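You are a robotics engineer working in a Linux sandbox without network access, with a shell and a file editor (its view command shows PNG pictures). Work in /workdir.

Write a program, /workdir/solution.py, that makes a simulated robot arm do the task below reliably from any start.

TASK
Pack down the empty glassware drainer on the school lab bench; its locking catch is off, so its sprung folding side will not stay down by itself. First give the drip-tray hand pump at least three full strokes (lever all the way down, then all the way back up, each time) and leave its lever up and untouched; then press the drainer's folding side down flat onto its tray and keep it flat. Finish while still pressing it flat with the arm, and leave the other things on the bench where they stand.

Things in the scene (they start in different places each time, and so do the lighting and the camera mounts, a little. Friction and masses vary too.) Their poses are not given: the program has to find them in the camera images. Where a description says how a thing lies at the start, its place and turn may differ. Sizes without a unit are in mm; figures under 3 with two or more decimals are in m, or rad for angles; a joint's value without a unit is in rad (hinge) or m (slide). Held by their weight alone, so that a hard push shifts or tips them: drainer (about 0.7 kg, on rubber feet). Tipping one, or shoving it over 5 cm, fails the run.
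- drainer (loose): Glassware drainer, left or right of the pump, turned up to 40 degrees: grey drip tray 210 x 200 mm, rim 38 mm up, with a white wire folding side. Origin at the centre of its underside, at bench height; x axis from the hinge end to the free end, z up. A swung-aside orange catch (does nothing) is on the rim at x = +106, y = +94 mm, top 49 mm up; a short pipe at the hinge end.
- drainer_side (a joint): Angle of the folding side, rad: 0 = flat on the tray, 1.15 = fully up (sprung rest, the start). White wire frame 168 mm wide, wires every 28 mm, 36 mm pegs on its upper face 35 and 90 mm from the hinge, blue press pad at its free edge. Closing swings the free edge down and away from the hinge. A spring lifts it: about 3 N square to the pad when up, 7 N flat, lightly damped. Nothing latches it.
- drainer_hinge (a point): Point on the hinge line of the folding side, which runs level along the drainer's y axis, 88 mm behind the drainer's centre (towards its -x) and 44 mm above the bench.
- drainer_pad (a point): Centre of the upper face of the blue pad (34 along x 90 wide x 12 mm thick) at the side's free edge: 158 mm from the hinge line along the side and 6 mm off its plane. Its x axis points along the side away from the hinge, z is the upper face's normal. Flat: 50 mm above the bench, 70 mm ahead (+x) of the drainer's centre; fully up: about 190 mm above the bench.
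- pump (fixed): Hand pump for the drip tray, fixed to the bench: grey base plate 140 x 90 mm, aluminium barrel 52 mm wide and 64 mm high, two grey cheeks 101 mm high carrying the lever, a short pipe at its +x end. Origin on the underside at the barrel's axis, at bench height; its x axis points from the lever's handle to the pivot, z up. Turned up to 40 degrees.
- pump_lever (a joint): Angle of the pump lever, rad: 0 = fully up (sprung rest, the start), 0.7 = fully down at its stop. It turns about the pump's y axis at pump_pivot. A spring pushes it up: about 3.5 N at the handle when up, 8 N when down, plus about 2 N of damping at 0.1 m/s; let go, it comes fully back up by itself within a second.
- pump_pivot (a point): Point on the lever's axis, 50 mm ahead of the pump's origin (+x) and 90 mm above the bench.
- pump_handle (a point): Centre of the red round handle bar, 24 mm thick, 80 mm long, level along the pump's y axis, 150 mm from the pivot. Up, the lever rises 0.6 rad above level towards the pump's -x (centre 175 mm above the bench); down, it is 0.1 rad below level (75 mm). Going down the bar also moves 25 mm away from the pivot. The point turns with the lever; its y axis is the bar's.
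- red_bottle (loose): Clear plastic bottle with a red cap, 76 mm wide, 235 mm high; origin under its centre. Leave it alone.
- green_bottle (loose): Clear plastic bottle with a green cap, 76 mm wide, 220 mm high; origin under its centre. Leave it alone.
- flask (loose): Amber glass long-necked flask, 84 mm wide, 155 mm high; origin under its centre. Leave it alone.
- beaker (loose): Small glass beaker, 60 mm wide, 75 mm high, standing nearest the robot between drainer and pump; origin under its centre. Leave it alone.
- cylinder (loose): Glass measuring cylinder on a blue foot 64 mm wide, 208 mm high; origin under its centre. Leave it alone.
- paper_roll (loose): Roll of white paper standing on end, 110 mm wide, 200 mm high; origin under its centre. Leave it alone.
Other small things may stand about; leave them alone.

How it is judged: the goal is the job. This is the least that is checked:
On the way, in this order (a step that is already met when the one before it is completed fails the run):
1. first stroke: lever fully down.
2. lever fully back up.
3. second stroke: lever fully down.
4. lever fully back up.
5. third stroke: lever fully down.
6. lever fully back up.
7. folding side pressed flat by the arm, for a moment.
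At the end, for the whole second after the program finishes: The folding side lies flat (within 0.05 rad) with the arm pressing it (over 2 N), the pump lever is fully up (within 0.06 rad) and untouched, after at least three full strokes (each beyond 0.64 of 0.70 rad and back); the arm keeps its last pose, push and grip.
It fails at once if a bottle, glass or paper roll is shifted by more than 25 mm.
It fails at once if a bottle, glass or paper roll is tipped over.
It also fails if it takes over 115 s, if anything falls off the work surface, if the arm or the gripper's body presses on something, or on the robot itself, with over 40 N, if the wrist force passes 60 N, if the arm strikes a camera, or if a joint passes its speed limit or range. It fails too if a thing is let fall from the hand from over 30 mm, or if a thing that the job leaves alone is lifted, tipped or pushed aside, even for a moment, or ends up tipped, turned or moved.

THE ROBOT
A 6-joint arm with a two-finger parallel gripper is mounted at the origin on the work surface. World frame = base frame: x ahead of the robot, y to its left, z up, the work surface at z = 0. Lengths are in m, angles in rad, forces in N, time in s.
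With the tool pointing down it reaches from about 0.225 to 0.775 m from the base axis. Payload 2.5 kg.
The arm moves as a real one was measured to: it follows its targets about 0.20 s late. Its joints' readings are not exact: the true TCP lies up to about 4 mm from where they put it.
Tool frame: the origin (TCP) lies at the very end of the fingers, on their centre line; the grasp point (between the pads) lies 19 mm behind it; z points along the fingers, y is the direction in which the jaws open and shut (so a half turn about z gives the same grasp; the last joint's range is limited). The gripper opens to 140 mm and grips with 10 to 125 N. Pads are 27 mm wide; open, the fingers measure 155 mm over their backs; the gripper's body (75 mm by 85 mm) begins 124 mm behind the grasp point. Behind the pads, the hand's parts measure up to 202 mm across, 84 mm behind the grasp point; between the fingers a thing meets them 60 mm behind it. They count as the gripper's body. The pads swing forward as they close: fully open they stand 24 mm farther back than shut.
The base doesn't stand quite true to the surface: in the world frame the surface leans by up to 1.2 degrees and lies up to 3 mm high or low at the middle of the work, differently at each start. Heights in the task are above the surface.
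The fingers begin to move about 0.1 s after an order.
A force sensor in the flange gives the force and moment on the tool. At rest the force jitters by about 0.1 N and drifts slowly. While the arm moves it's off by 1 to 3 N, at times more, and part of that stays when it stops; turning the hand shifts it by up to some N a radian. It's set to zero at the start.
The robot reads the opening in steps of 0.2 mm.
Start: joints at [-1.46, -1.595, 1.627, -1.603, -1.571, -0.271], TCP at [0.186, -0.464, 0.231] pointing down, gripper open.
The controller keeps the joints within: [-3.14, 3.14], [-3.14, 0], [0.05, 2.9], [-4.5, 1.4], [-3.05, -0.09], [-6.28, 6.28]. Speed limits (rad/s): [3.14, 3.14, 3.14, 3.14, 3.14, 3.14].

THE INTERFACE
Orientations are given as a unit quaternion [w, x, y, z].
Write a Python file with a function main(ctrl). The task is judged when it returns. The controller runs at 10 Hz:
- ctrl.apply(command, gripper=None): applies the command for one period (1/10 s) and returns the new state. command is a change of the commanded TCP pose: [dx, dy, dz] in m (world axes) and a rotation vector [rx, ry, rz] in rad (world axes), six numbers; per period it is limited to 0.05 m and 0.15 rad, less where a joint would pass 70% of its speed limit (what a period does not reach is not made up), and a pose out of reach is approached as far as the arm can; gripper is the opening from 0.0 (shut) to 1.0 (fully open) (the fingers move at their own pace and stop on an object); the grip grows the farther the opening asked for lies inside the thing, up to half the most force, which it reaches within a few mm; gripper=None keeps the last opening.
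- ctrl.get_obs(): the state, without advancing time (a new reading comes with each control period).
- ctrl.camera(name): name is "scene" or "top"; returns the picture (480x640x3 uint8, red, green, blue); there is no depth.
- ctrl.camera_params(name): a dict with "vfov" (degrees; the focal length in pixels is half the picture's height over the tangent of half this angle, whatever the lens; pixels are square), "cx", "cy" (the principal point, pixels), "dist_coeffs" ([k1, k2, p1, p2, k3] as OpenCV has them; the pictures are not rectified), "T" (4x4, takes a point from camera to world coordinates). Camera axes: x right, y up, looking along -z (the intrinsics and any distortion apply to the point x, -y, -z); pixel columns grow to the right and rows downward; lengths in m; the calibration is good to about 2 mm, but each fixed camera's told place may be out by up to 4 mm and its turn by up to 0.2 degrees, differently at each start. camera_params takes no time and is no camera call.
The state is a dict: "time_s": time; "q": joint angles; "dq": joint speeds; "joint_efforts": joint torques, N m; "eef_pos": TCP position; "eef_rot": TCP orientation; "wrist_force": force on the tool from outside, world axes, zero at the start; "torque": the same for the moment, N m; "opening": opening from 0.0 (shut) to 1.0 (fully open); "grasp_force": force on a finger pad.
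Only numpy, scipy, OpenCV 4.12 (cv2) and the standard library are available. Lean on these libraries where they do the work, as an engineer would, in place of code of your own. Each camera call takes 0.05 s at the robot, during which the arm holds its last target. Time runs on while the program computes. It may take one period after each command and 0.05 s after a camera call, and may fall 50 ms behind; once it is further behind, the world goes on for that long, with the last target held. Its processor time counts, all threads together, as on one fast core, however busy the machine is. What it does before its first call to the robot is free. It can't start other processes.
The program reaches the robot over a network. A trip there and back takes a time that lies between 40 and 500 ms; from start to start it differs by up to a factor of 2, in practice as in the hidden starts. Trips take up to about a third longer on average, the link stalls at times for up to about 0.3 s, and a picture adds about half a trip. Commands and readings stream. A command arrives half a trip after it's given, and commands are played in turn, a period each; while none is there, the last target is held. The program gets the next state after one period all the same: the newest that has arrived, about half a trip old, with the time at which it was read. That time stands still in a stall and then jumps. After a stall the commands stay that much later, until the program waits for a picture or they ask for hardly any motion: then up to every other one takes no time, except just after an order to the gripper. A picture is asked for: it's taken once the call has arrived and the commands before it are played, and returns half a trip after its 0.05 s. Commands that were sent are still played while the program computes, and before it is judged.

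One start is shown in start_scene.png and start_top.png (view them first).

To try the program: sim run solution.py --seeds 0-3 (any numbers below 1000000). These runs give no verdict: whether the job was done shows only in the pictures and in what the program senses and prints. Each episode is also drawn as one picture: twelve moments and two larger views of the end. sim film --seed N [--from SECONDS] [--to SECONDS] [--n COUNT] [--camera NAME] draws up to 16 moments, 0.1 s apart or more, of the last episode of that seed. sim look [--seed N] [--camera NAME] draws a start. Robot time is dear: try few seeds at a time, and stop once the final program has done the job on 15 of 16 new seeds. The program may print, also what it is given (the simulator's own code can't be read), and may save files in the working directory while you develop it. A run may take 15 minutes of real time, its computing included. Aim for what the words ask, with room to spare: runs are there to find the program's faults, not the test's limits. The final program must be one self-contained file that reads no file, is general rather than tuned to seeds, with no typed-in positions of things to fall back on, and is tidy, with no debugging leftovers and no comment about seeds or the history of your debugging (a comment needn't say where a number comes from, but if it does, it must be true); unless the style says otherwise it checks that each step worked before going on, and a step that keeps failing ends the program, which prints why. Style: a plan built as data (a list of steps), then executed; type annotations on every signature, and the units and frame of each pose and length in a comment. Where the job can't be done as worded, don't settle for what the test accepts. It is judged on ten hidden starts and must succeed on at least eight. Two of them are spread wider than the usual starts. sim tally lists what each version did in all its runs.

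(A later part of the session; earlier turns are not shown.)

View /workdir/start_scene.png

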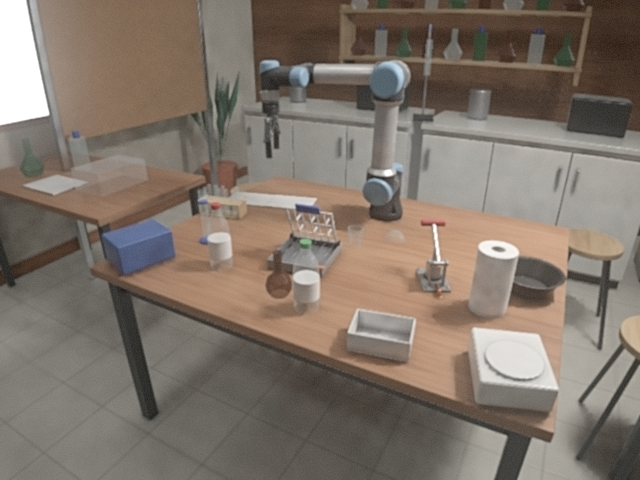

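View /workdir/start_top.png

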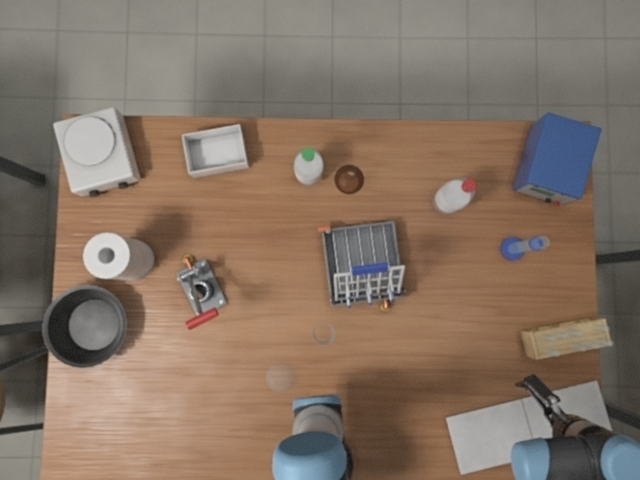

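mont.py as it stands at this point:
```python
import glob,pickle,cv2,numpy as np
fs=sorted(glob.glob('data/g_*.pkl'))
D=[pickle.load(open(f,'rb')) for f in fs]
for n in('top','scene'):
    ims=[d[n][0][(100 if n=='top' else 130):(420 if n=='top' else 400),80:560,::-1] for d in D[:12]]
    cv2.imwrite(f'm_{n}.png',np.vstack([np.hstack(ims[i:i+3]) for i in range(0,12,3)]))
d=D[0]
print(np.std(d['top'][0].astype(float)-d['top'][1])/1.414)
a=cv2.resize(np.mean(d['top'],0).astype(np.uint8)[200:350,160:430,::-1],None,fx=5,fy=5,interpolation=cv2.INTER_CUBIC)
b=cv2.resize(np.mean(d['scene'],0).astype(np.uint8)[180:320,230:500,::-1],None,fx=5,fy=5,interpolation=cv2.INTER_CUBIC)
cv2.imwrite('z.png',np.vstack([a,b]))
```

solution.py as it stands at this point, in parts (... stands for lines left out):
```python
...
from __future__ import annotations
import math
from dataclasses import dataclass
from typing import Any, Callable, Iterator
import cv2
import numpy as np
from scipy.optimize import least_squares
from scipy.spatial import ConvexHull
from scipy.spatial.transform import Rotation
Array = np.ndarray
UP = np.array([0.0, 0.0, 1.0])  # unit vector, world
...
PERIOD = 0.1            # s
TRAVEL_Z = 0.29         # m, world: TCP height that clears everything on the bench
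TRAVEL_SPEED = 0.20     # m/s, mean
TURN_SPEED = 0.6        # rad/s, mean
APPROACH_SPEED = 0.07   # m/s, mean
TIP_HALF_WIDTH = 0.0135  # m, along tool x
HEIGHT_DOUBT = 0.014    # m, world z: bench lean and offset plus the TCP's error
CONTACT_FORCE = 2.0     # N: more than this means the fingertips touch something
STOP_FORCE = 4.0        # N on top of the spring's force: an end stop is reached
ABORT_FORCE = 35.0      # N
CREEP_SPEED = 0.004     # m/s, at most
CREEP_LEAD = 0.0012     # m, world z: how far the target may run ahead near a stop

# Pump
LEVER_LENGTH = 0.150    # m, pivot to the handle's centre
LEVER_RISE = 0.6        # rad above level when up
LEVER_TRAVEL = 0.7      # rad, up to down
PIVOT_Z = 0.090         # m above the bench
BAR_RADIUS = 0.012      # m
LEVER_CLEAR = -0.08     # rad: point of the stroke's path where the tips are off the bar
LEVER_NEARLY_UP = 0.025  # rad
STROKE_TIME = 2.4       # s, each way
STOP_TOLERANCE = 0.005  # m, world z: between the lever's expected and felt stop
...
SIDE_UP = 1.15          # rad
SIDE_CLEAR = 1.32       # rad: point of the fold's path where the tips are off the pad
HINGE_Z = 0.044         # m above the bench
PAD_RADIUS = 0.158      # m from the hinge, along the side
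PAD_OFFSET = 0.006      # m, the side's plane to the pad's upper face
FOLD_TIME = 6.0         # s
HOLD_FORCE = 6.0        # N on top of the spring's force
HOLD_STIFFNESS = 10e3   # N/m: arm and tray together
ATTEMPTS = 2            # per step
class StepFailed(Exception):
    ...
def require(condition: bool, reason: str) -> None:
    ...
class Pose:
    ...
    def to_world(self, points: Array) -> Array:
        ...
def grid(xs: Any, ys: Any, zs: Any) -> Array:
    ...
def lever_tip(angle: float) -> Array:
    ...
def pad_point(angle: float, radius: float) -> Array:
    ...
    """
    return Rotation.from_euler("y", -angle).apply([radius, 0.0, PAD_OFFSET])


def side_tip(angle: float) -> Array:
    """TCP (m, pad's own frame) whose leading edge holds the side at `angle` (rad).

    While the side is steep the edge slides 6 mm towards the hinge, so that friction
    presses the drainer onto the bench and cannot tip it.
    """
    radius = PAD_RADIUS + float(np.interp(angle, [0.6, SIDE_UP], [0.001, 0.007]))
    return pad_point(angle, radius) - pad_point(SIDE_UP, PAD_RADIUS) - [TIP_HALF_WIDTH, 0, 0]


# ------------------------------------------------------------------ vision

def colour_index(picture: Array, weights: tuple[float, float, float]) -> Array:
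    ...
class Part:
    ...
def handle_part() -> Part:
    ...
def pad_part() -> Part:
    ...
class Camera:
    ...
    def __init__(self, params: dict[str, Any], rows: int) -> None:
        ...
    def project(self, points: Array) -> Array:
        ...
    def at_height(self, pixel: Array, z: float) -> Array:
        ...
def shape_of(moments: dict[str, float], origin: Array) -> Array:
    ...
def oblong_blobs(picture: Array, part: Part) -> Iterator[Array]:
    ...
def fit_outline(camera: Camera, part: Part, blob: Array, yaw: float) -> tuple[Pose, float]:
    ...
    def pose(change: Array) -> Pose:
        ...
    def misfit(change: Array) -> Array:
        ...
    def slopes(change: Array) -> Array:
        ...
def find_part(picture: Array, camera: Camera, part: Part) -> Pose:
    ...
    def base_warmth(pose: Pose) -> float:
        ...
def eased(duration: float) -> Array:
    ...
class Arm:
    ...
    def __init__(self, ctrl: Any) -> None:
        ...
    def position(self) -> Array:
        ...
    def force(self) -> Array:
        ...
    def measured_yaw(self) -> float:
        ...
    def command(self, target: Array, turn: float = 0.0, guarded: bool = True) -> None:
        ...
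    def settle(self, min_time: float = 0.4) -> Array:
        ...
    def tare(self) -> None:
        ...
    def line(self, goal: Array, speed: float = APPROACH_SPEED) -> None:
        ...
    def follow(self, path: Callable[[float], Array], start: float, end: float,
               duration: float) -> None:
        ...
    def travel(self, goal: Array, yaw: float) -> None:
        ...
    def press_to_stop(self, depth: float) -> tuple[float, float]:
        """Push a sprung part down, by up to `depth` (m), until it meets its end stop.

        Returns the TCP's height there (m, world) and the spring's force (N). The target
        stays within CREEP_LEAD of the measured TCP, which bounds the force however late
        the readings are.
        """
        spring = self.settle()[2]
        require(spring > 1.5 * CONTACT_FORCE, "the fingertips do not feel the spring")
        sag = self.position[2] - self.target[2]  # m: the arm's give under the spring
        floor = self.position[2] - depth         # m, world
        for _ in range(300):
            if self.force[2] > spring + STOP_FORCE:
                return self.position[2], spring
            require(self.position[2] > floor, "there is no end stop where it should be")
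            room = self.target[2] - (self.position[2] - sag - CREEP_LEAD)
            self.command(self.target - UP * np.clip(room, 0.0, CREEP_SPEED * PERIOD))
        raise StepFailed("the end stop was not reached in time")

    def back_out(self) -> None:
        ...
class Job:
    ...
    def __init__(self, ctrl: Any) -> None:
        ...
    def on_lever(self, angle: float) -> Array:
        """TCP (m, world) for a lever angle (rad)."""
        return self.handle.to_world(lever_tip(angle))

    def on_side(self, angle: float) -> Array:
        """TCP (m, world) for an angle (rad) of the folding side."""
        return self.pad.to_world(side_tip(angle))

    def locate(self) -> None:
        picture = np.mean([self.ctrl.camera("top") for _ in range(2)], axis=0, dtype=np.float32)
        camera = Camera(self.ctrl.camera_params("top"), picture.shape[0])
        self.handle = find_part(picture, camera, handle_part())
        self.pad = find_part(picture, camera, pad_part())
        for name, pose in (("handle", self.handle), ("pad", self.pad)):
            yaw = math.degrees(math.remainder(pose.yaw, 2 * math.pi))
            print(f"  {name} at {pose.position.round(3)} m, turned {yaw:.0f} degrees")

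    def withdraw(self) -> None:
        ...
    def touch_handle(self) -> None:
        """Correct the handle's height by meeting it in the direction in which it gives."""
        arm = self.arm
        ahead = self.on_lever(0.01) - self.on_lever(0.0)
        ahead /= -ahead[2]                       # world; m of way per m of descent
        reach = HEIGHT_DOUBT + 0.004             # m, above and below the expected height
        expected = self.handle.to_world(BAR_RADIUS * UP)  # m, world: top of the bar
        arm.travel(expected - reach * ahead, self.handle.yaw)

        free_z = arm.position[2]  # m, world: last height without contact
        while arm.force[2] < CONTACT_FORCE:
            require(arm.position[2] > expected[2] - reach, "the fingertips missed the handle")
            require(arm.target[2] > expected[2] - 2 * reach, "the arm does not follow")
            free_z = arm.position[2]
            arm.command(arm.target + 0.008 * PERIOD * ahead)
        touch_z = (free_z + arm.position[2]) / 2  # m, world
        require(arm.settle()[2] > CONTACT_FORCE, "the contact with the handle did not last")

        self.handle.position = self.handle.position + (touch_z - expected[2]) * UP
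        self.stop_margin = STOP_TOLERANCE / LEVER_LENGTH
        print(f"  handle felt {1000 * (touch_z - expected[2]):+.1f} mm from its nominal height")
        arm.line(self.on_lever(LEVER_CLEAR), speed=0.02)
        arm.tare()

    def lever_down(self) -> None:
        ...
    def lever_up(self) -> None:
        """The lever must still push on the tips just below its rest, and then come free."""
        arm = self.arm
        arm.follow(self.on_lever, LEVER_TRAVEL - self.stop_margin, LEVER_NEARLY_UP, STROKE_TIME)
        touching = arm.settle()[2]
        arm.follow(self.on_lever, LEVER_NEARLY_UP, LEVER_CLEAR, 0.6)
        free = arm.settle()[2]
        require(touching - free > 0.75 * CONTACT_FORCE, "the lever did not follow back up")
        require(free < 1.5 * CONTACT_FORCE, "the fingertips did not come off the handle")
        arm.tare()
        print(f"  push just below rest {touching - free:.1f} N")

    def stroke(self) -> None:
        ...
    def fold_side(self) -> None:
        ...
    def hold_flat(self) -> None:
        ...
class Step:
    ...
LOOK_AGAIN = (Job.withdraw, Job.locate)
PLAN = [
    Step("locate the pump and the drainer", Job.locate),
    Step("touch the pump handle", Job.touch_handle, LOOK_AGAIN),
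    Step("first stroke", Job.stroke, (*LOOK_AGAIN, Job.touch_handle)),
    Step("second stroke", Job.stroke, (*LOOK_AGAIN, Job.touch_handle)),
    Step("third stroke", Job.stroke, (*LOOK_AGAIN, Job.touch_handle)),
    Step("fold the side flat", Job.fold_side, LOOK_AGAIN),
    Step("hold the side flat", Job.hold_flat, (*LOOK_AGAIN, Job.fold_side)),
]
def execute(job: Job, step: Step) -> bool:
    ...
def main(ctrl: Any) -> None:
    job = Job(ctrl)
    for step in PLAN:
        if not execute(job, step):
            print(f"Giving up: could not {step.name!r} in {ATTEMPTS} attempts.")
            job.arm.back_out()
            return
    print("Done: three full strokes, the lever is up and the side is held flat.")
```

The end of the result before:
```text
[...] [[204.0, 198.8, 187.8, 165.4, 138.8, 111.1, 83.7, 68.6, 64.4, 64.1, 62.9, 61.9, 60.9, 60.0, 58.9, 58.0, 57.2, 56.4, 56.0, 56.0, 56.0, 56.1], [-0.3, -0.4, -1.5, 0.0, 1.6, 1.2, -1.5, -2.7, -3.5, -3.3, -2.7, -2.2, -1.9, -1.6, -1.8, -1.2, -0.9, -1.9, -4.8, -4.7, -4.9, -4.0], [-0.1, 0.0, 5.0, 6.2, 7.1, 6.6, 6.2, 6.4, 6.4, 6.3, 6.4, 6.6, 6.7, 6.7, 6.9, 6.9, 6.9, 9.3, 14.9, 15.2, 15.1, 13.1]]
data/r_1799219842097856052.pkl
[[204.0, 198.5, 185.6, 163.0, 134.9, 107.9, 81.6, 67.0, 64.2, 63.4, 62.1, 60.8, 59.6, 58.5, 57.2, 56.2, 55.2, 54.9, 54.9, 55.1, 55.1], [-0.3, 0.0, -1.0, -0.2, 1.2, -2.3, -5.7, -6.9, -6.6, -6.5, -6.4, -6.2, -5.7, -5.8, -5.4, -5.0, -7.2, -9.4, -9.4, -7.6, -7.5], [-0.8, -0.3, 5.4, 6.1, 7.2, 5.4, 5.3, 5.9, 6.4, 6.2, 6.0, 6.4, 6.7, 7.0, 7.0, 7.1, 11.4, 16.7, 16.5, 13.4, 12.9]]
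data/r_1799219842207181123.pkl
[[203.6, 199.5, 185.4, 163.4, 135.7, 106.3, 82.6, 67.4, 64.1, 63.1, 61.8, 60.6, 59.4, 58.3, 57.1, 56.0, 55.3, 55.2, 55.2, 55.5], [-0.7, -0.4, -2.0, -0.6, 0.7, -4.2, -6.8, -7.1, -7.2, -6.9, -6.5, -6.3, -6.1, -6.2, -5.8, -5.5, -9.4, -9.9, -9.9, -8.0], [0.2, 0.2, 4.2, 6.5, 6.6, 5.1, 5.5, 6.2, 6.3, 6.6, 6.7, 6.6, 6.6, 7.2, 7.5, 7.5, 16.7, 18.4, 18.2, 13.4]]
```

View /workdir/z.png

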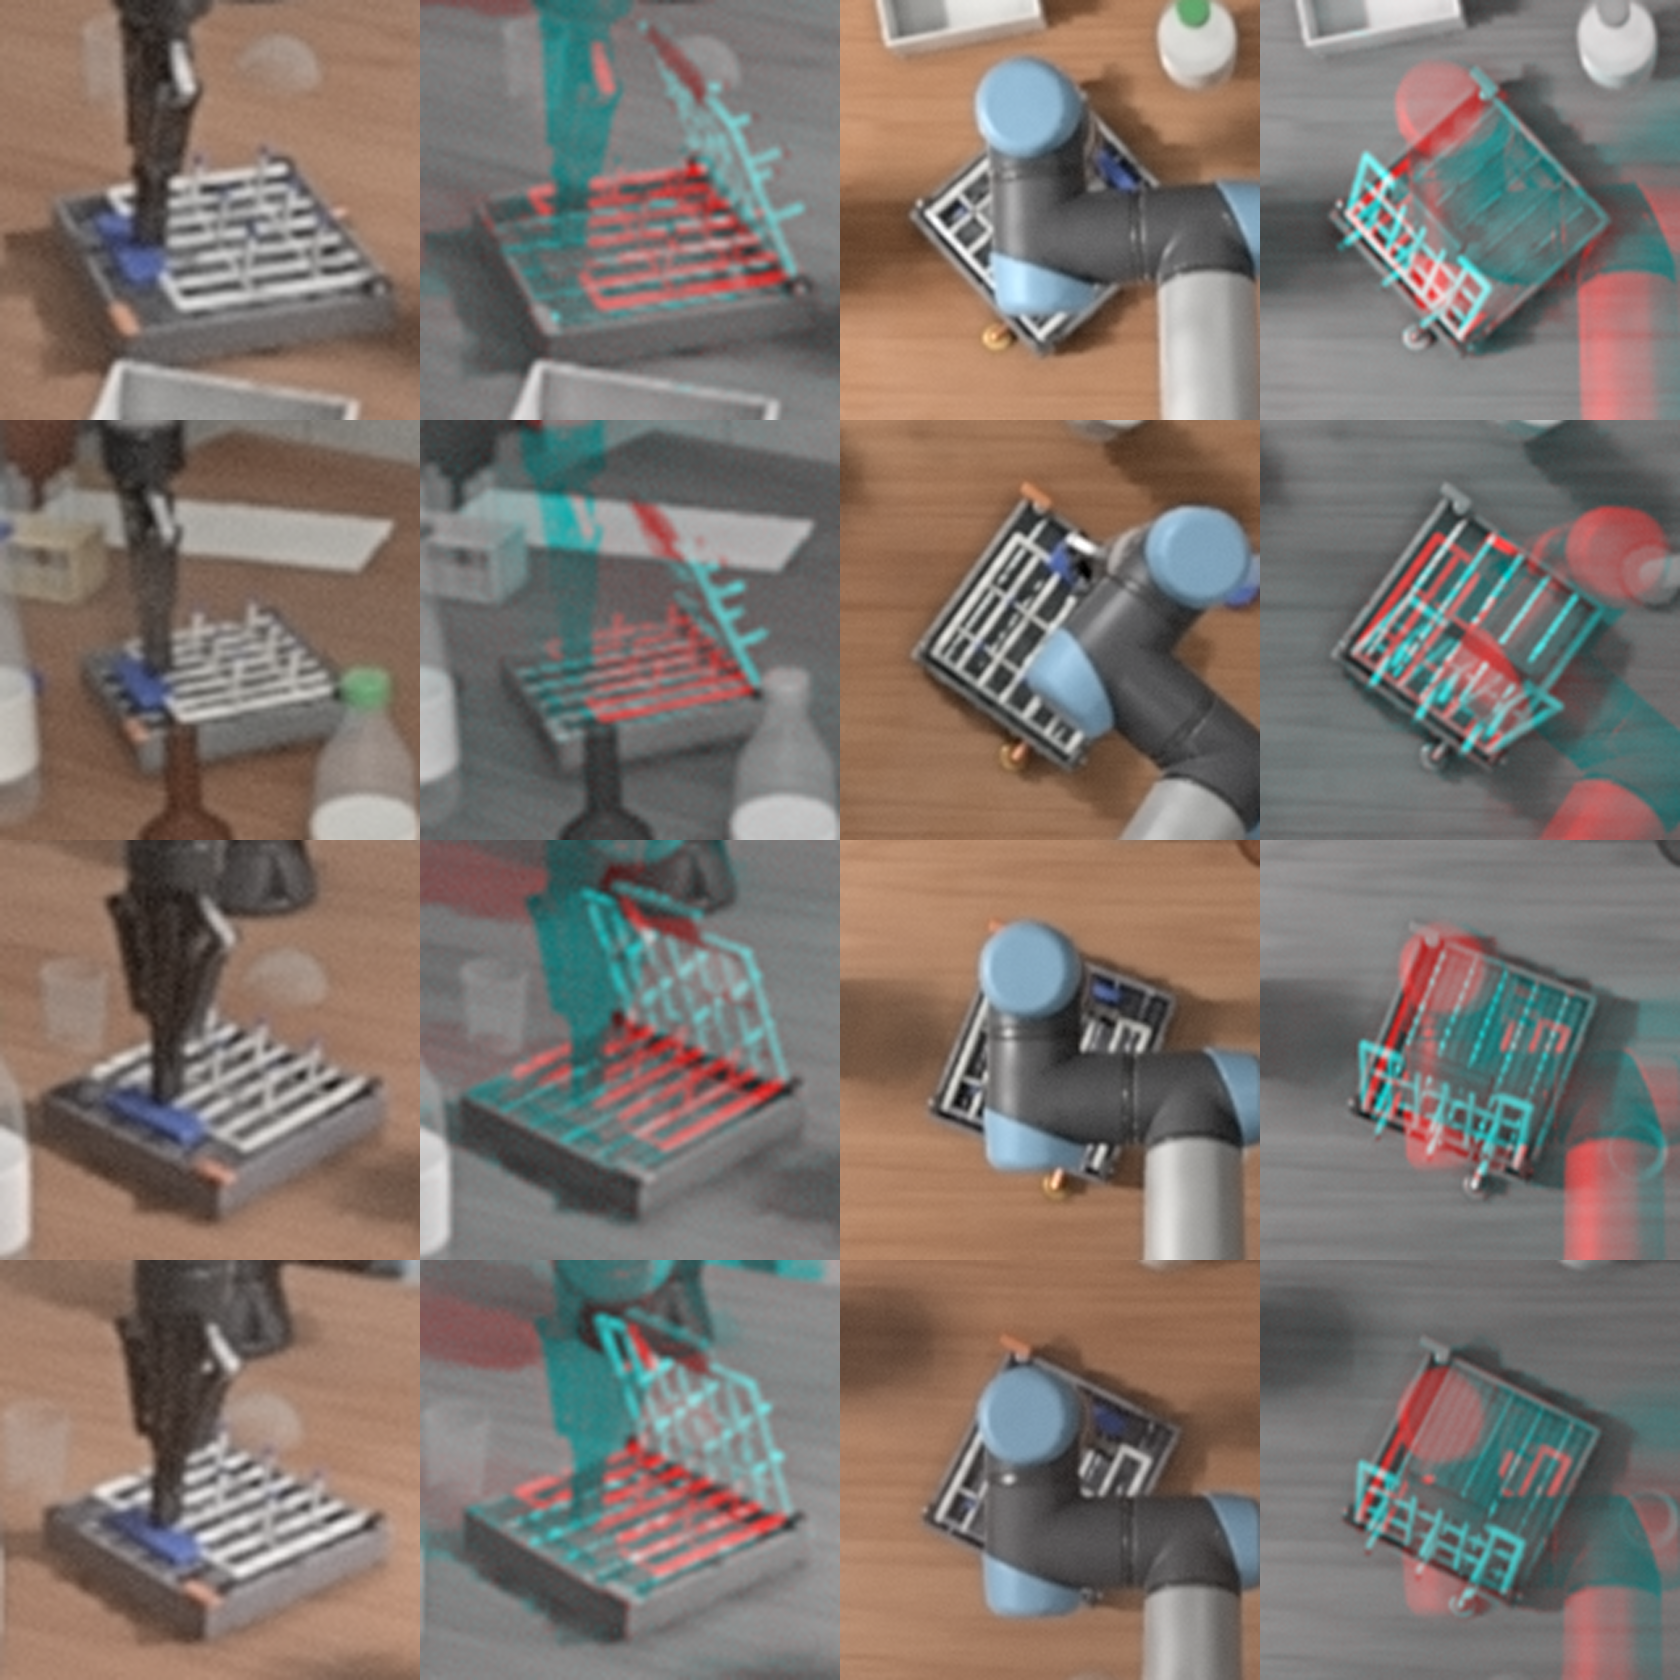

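```bash
cd /workdir; python3 - <<'E'
s=open('solution.py').read()
def rep(a,b):
    global s
    assert s.count(a)==1,a
    s=s.replace(a,b)
rep('''    While the side is steep the edge slides 6 mm towards the hinge, so that friction
    presses the drainer onto the bench and cannot tip it.
    """
    radius = PAD_RADIUS + float(np.interp(angle, [0.6, SIDE_UP], [0.001, 0.007]))
''','''    On the way down the edge slides 10 mm towards the hinge, so that friction presses
    the drainer onto the bench rather than tipping it forward.
    """
    radius = PAD_RADIUS + float(np.interp(angle, [0.25, SIDE_UP], [-0.001, 0.009]))  # m
''')
rep('''CONTACT_FORCE = 2.0     # N: more than this means the fingertips touch something
''','''CONTACT_FORCE = 1.7     # N: more than this means the fingertips touch something
SPRING_FORCE = 3.0      # N: the least that either spring gives near its end stop
''')
rep("spring > 1.5 * CONTACT_FORCE","spring > SPRING_FORCE")
rep('''    def locate(self)''','''    def lever_way(self) -> Array:
        """Unit vector (world) in which the tips move to start the lever down."""
        way = self.on_lever(0.01) - self.on_lever(0.0)
        return way / np.linalg.norm(way)

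    def lever_push(self, force: Array) -> float:
        """The raised lever's push (N) out of a force (N, world); friction drops out."""
        return -float(force @ self.lever_way())

    def locate(self)''')
a=s.index("        ahead = self.on_lever(0.01)"); b=s.index("        self.handle.position = self")
s=s[:a]+'''        ahead = self.lever_way() / -self.lever_way()[2]   # world: way per m of descent
        reach = HEIGHT_DOUBT + 0.004                      # m, world z: searched each way
        expected = self.handle.to_world(BAR_RADIUS * UP)  # m, world: top of the bar
        arm.travel(expected - reach * ahead, self.handle.yaw)

        while True:
            free_z = arm.position[2]  # m, world
            require(free_z > expected[2] - reach, "the fingertips missed the handle")
            require(arm.target[2] > expected[2] - 2 * reach, "the arm does not follow")
            arm.command(arm.target + TOUCH_SPEED * PERIOD * ahead)
            touch_z = (free_z + arm.position[2]) / 2  # m, world
            # A reading taken in motion counts only if it holds at rest.
            if (self.lever_push(arm.force) > CONTACT_FORCE
                    and self.lever_push(arm.settle()) > CONTACT_FORCE):
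                break

'''+s[b:]
rep("CREEP_SPEED =","TOUCH_SPEED = 0.008     # m/s, downward\nCREEP_SPEED =")
rep('''        touching = arm.settle()[2]''','''        touching = self.lever_push(arm.settle())''')
rep('''        free = arm.settle()[2]''','''        free = self.lever_push(arm.settle())''')
rep("touching - free > 0.75 * CONTACT_FORCE","touching - free > CONTACT_FORCE")
rep("free < 1.5 * CONTACT_FORCE","free < SPRING_FORCE")
rep('''f"Giving up: could not {step.name!r} in {ATTEMPTS} attempts."''','''f"Giving up: the step '{step.name}' failed {ATTEMPTS} times."''')
open('solution.py','w').write(s)
E
mkdir -p looks; for i in $(seq 100 159); do f=$(sim look --seed $i --camera top | awk '{print $2}'); mv $f looks/$i.png; done
cat > tl.py <<'E'
import glob,pickle,math,cv2,numpy as np, solution as S
d=pickle.load(open(sorted(glob.glob('data/g_*.pkl'))[0],'rb')); cam=S.Camera(d['top_p'],480); ims=[]
for f in sorted(glob.glob('looks/*.png')):
    im=cv2.imread(f); pic=im[...,::-1].astype(np.float32); out=f
    for part in(S.handle_part(),S.pad_part()):
        try: p=S.find_part(pic,cam,part)
        except S.StepFailed as e: out+=' FAIL '+str(e); continue
        m=min(S.fit_outline(cam,part,b,p.yaw)[1] for b in S.oblong_blobs(pic,part))
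        out+=' | r %.2f yaw %4.0f mis %.1f'%(np.hypot(*p.position[:2]),math.degrees(math.remainder(p.yaw,2*math.pi)),m)
        h=part.height
        c=p.to_world(np.array([-.025,0,0]) if 'red' in part.name else np.array([.085,0,0]))
        box=S.Pose(c,p.yaw).to_world(S.grid([-.04,.04],[-.07,.07],.2-h))
        cv2.polylines(im,[cv2.convexHull(cam.project(box).astype(np.int32))],True,(0,255,0),1)
        q=cam.project(p.to_world(np.array([[0,0,0],[.08,0,0.]]))).astype(int); cv2.line(im,tuple(q[0]),tuple(q[1]),(0,255,255),1)
    print(out); ims.append(cv2.resize(im[110:380,60:560],(400,216),interpolation=cv2.INTER_AREA))
for k in(0,1): cv2.imwrite(f'z{k}.png',np.vstack([np.hstack(ims[i:i+5]) for i in range(30*k,30*k+30,5)]))
E
python3 tl.py
```

View /workdir/z0.png

View /workdir/z1.png

```text
looks/100.png | r 0.66 yaw   37 mis 1.7 | r 0.55 yaw  -32 mis 2.1
looks/101.png | r 0.45 yaw    7 mis 1.8 | r 0.59 yaw   25 mis 0.5
looks/102.png | r 0.43 yaw    5 mis 2.6 | r 0.52 yaw  -16 mis 2.1
looks/103.png | r 0.59 yaw   -7 mis 1.2 | r 0.57 yaw   10 mis 2.5
looks/104.png | r 0.49 yaw   -4 mis 1.8 | r 0.52 yaw  -27 mis 1.3
looks/105.png | r 0.57 yaw    9 mis 0.9 | r 0.56 yaw    5 mis 0.0
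looks/106.png | r 0.60 yaw  -27 mis 1.8 | r 0.69 yaw   -3 mis 1.6
looks/107.png | r 0.50 yaw   36 mis 1.9 | r 0.52 yaw   15 mis 0.9
looks/108.png | r 0.43 yaw    8 mis 1.1 | r 0.57 yaw  -36 mis 1.4
looks/109.png | r 0.51 yaw   -7 mis 1.3 | r 0.53 yaw  -22 mis 1.7
looks/110.png | r 0.59 yaw    7 mis 1.2 | r 0.58 yaw   -7 mis 1.1
looks/111.png | r 0.68 yaw   45 mis 1.1 | r 0.52 yaw   19 mis 0.8
looks/112.png | r 0.50 yaw  -23 mis 1.9 | r 0.50 yaw  -43 mis 1.7
looks/113.png | r 0.53 yaw  -29 mis 1.3 | r 0.58 yaw    5 mis 1.8
looks/114.png | r 0.50 yaw  -13 mis 0.9 | r 0.54 yaw    3 mis 1.4
looks/115.png | r 0.60 yaw  -25 mis 1.0 | r 0.56 yaw    8 mis 1.3
looks/116.png | r 0.59 yaw   26 mis 1.2 | r 0.52 yaw   59 mis 1.5
looks/117.png | r 0.49 yaw  -34 mis 2.4 | r 0.64 yaw  -37 mis 0.8
looks/118.png | r 0.43 yaw   62 mis 0.8 | r 0.62 yaw    3 mis 1.0
looks/119.png | r 0.53 yaw  -44 mis 1.0 | r 0.63 yaw  -34 mis 1.6
looks/120.png | r 0.47 yaw  -15 mis 1.1 | r 0.64 yaw    5 mis 1.0
looks/121.png | r 0.49 yaw   -1 mis 1.1 | r 0.54 yaw   14 mis 0.9
looks/122.png | r 0.48 yaw  -44 mis 2.2 | r 0.55 yaw  -33 mis 1.8
looks/123.png | r 0.62 yaw  -23 mis 1.8 | r 0.57 yaw  -30 mis 1.4
looks/124.png | r 0.50 yaw   21 mis 1.0 | r 0.66 yaw   34 mis 1.9
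looks/125.png | r 0.63 yaw   48 mis 1.0 | r 0.70 yaw  -97 mis 0.3
looks/126.png | r 0.67 yaw   61 mis 1.7 | r 0.54 yaw   65 mis 2.3
looks/127.png | r 0.50 yaw   17 mis 1.8 | r 0.60 yaw   27 mis 3.0
looks/128.png | r 0.53 yaw   40 mis 2.0 | r 0.59 yaw    6 mis 1.5
looks/129.png | r 0.44 yaw  -25 mis 1.9 | r 0.53 yaw   18 mis 1.7
looks/130.png | r 0.44 yaw  -11 mis 2.5 | r 0.48 yaw  -18 mis 2.3
looks/131.png | r 0.59 yaw    4 mis 1.2 | r 0.64 yaw  -33 mis 0.5
looks/132.png | r 0.45 yaw   33 mis 1.2 | r 0.55 yaw   28 mis 1.7
looks/133.png | r 0.58 yaw   36 mis 1.1 | r 0.47 yaw   12 mis 2.0
looks/134.png | r 0.43 yaw   37 mis 1.4 | r 0.59 yaw   47 mis 2.7
looks/135.png | r 0.57 yaw    0 mis 1.5 | r 0.59 yaw   38 mis 2.2
looks/136.png | r 0.55 yaw  -22 mis 1.2 | r 0.52 yaw   -9 mis 1.8
looks/137.png | r 0.56 yaw   14 mis 1.4 | r 0.51 yaw   34 mis 2.9
looks/138.png | r 0.47 yaw  -31 mis 1.1 | r 0.61 yaw   30 mis 0.8
looks/139.png | r 0.57 yaw  -43 mis 2.4 | r 0.69 yaw  -55 mis 1.8
looks/140.png | r 0.49 yaw  -36 mis 1.5 | r 0.59 yaw  -37 mis 1.6
looks/141.png | r 0.60 yaw  -26 mis 1.9 | r 0.49 yaw  -34 mis 1.0
looks/142.png | r 0.59 yaw  -26 mis 0.8 | r 0.62 yaw   30 mis 1.6
looks/143.png | r 0.58 yaw  -14 mis 0.8 | r 0.54 yaw   29 mis 0.8
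looks/144.png | r 0.55 yaw   30 mis 0.4 | r 0.67 yaw  -30 mis 1.3
looks/145.png | r 0.54 yaw   16 mis 1.0 | r 0.50 yaw  -29 mis 1.6
looks/146.png | r 0.57 yaw   29 mis 1.1 | r 0.49 yaw   -3 mis 1.4
looks/147.png | r 0.47 yaw   33 mis 0.3 | r 0.70 yaw   20 mis 2.4
looks/148.png | r 0.52 yaw  -20 mis 1.4 | r 0.47 yaw   17 mis 1.4
looks/149.png | r 0.45 yaw   36 mis 1.6 | r 0.51 yaw   14 mis 3.2
looks/150.png | r 0.51 yaw  -17 mis 0.8 | r 0.50 yaw   -1 mis 0.6
looks/151.png | r 0.49 yaw   46 mis 2.7 | r 0.68 yaw   29 mis 2.9
looks/152.png | r 0.58 yaw  -23 mis 1.0 | r 0.63 yaw   -7 mis 1.1
looks/153.png | r 0.49 yaw    9 mis 1.0 | r 0.60 yaw   31 mis 3.5
looks/154.png | r 0.60 yaw   24 mis 1.3 | r 0.63 yaw  -30 mis 1.4
looks/155.png | r 0.43 yaw   20 mis 0.8 | r 0.49 yaw    3 mis 0.5
looks/156.png | r 0.55 yaw   -4 mis 1.1 | r 0.50 yaw  -56 mis 1.1
looks/157.png | r 0.56 yaw   24 mis 1.4 | r 0.62 yaw  -18 mis 1.0
looks/158.png | r 0.57 yaw   32 mis 1.7 | r 0.57 yaw   -0 mis 1.8
looks/159.png | r 0.51 yaw   16 mis 2.0 | r 0.51 yaw  -33 mis 1.3
```

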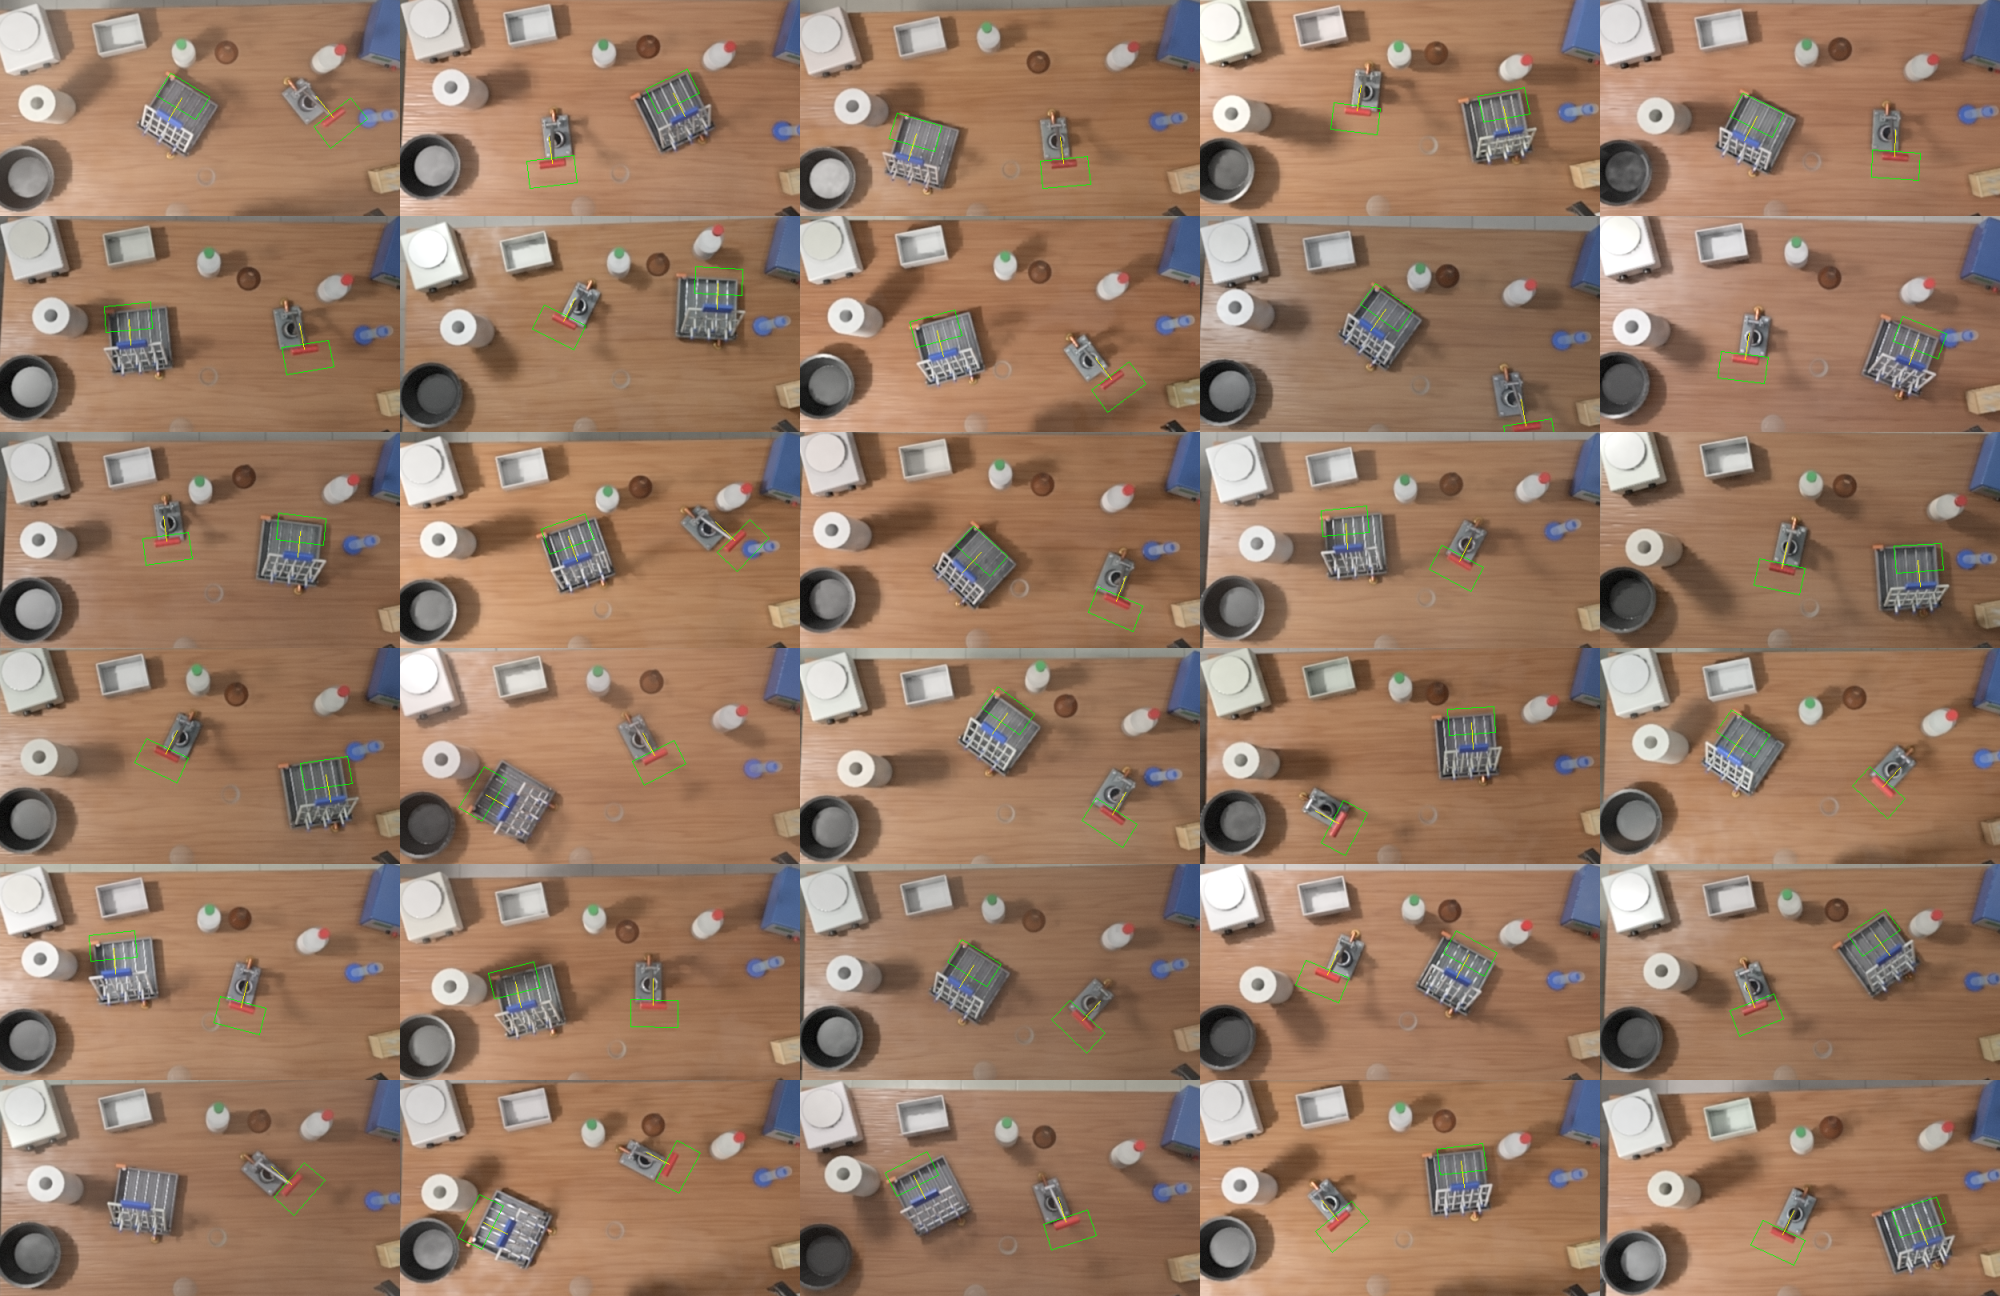

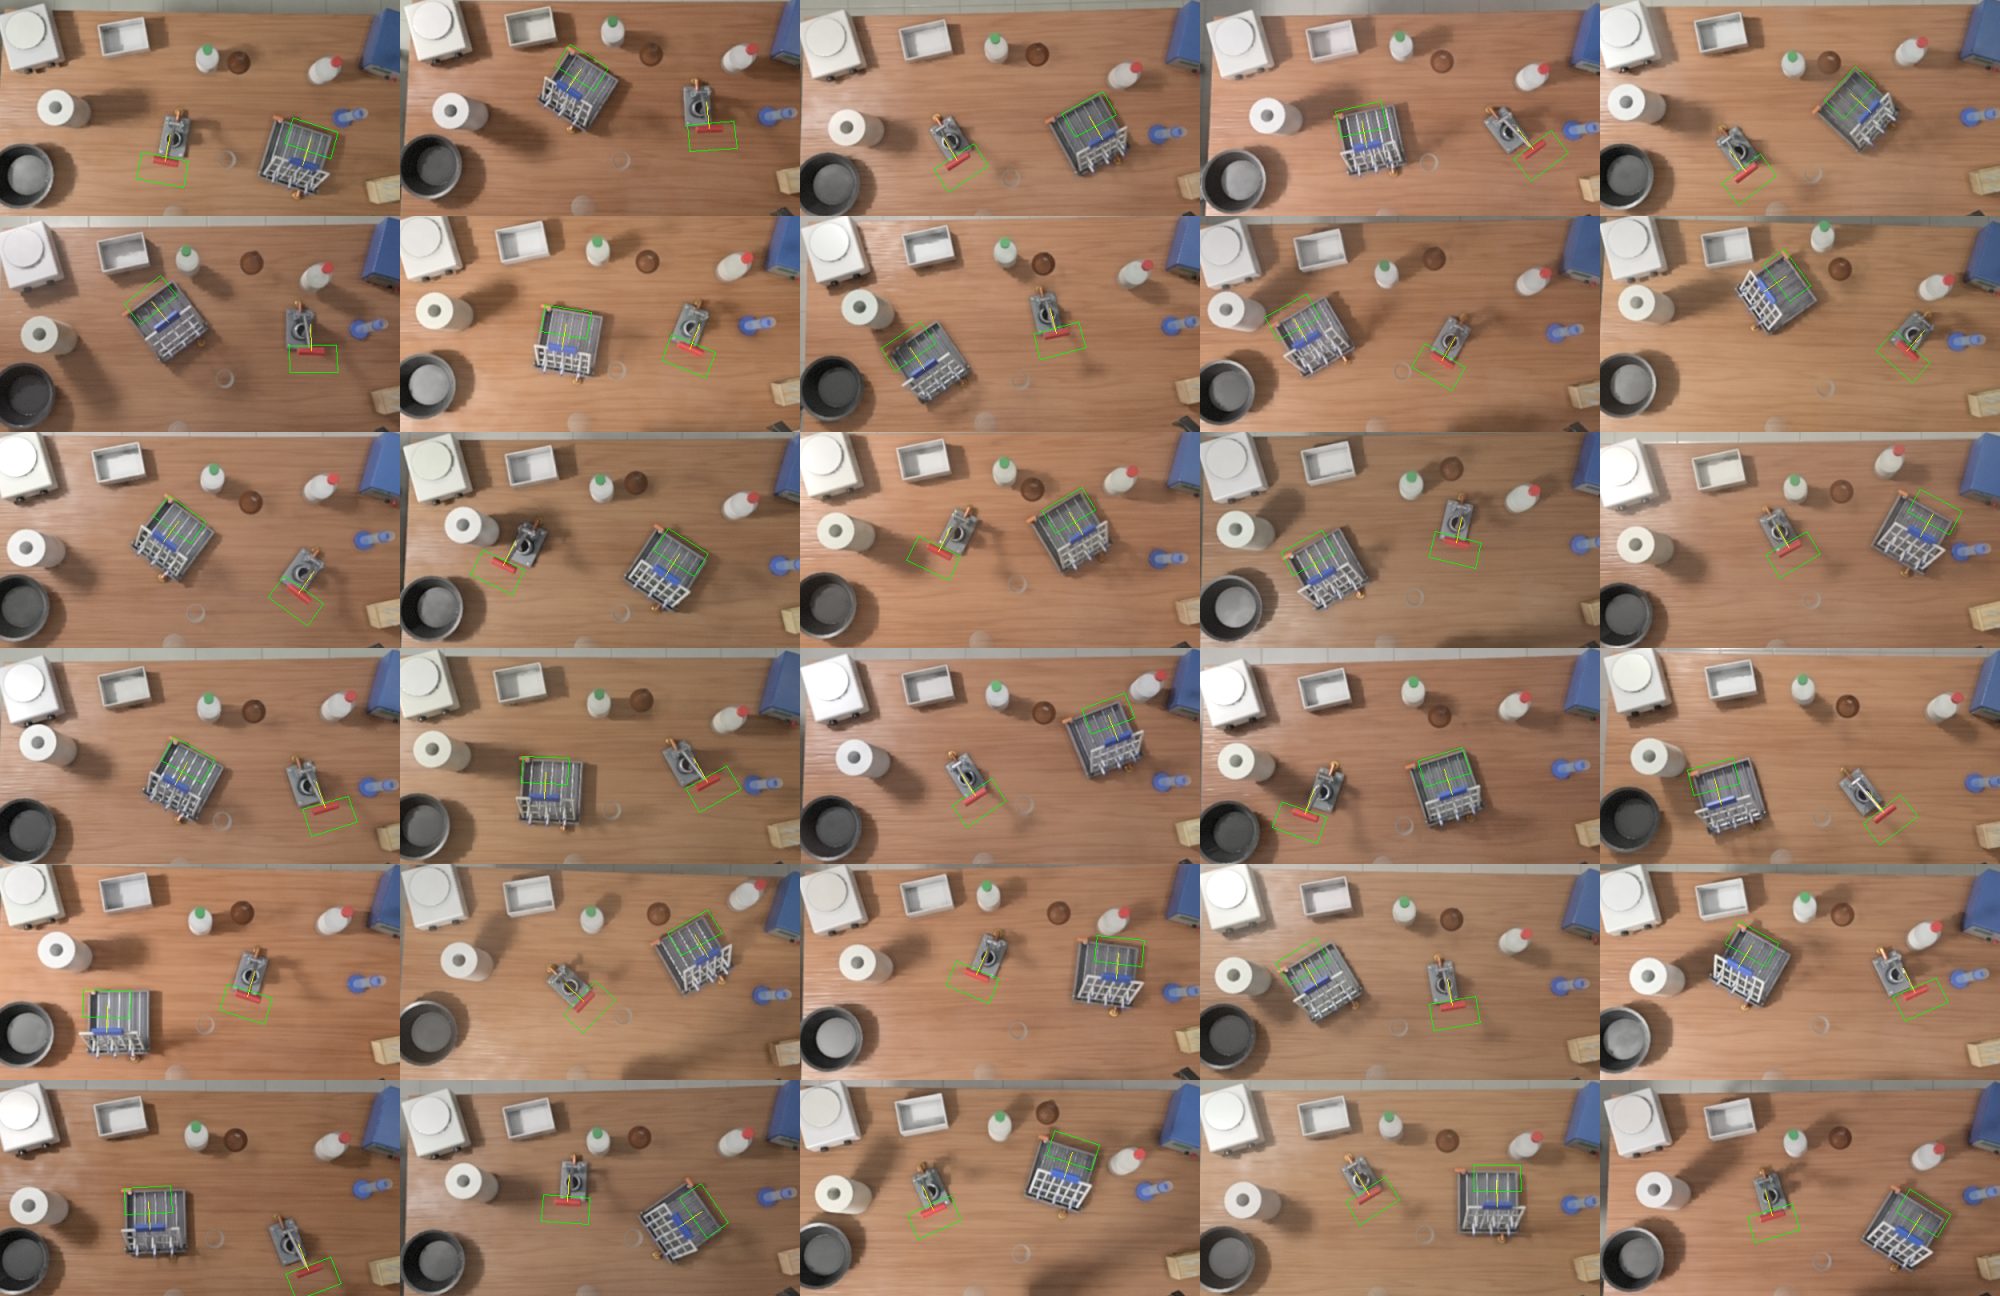

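```bash
cd /workdir; cat > t2.py <<'E'
import glob,pickle,math,cv2,numpy as np, solution as S
d=pickle.load(open(sorted(glob.glob('data/g_*.pkl'))[0],'rb')); cam=S.Camera(d['top_p'],480); ims=[]
for i in(125,111,100,141):
    im=cv2.imread(f'looks/{i}.png'); pic=im[...,::-1].astype(np.float32)
    im=cv2.resize(im,None,fx=1.5,fy=1.5,interpolation=cv2.INTER_CUBIC)
    for part in(S.handle_part(),S.pad_part()):
        p=S.find_part(pic,cam,part); h=part.height
        c=p.to_world(np.array([-.029,0,0]) if 'red' in part.name else np.array([.085,0,0]))
        box=S.Pose(c,p.yaw).to_world(S.grid([-.02,.02],[-.066,.066],.208-h))
        cv2.polylines(im,[cv2.convexHull((1.5*cam.project(box)).astype(np.int32))],True,(0,255,0),1)
    ims.append(im)
cv2.imwrite('z.png',np.vstack([np.hstack(ims[:2]),np.hstack(ims[2:])]))
E
python3 t2.py
```

View /workdir/z.png

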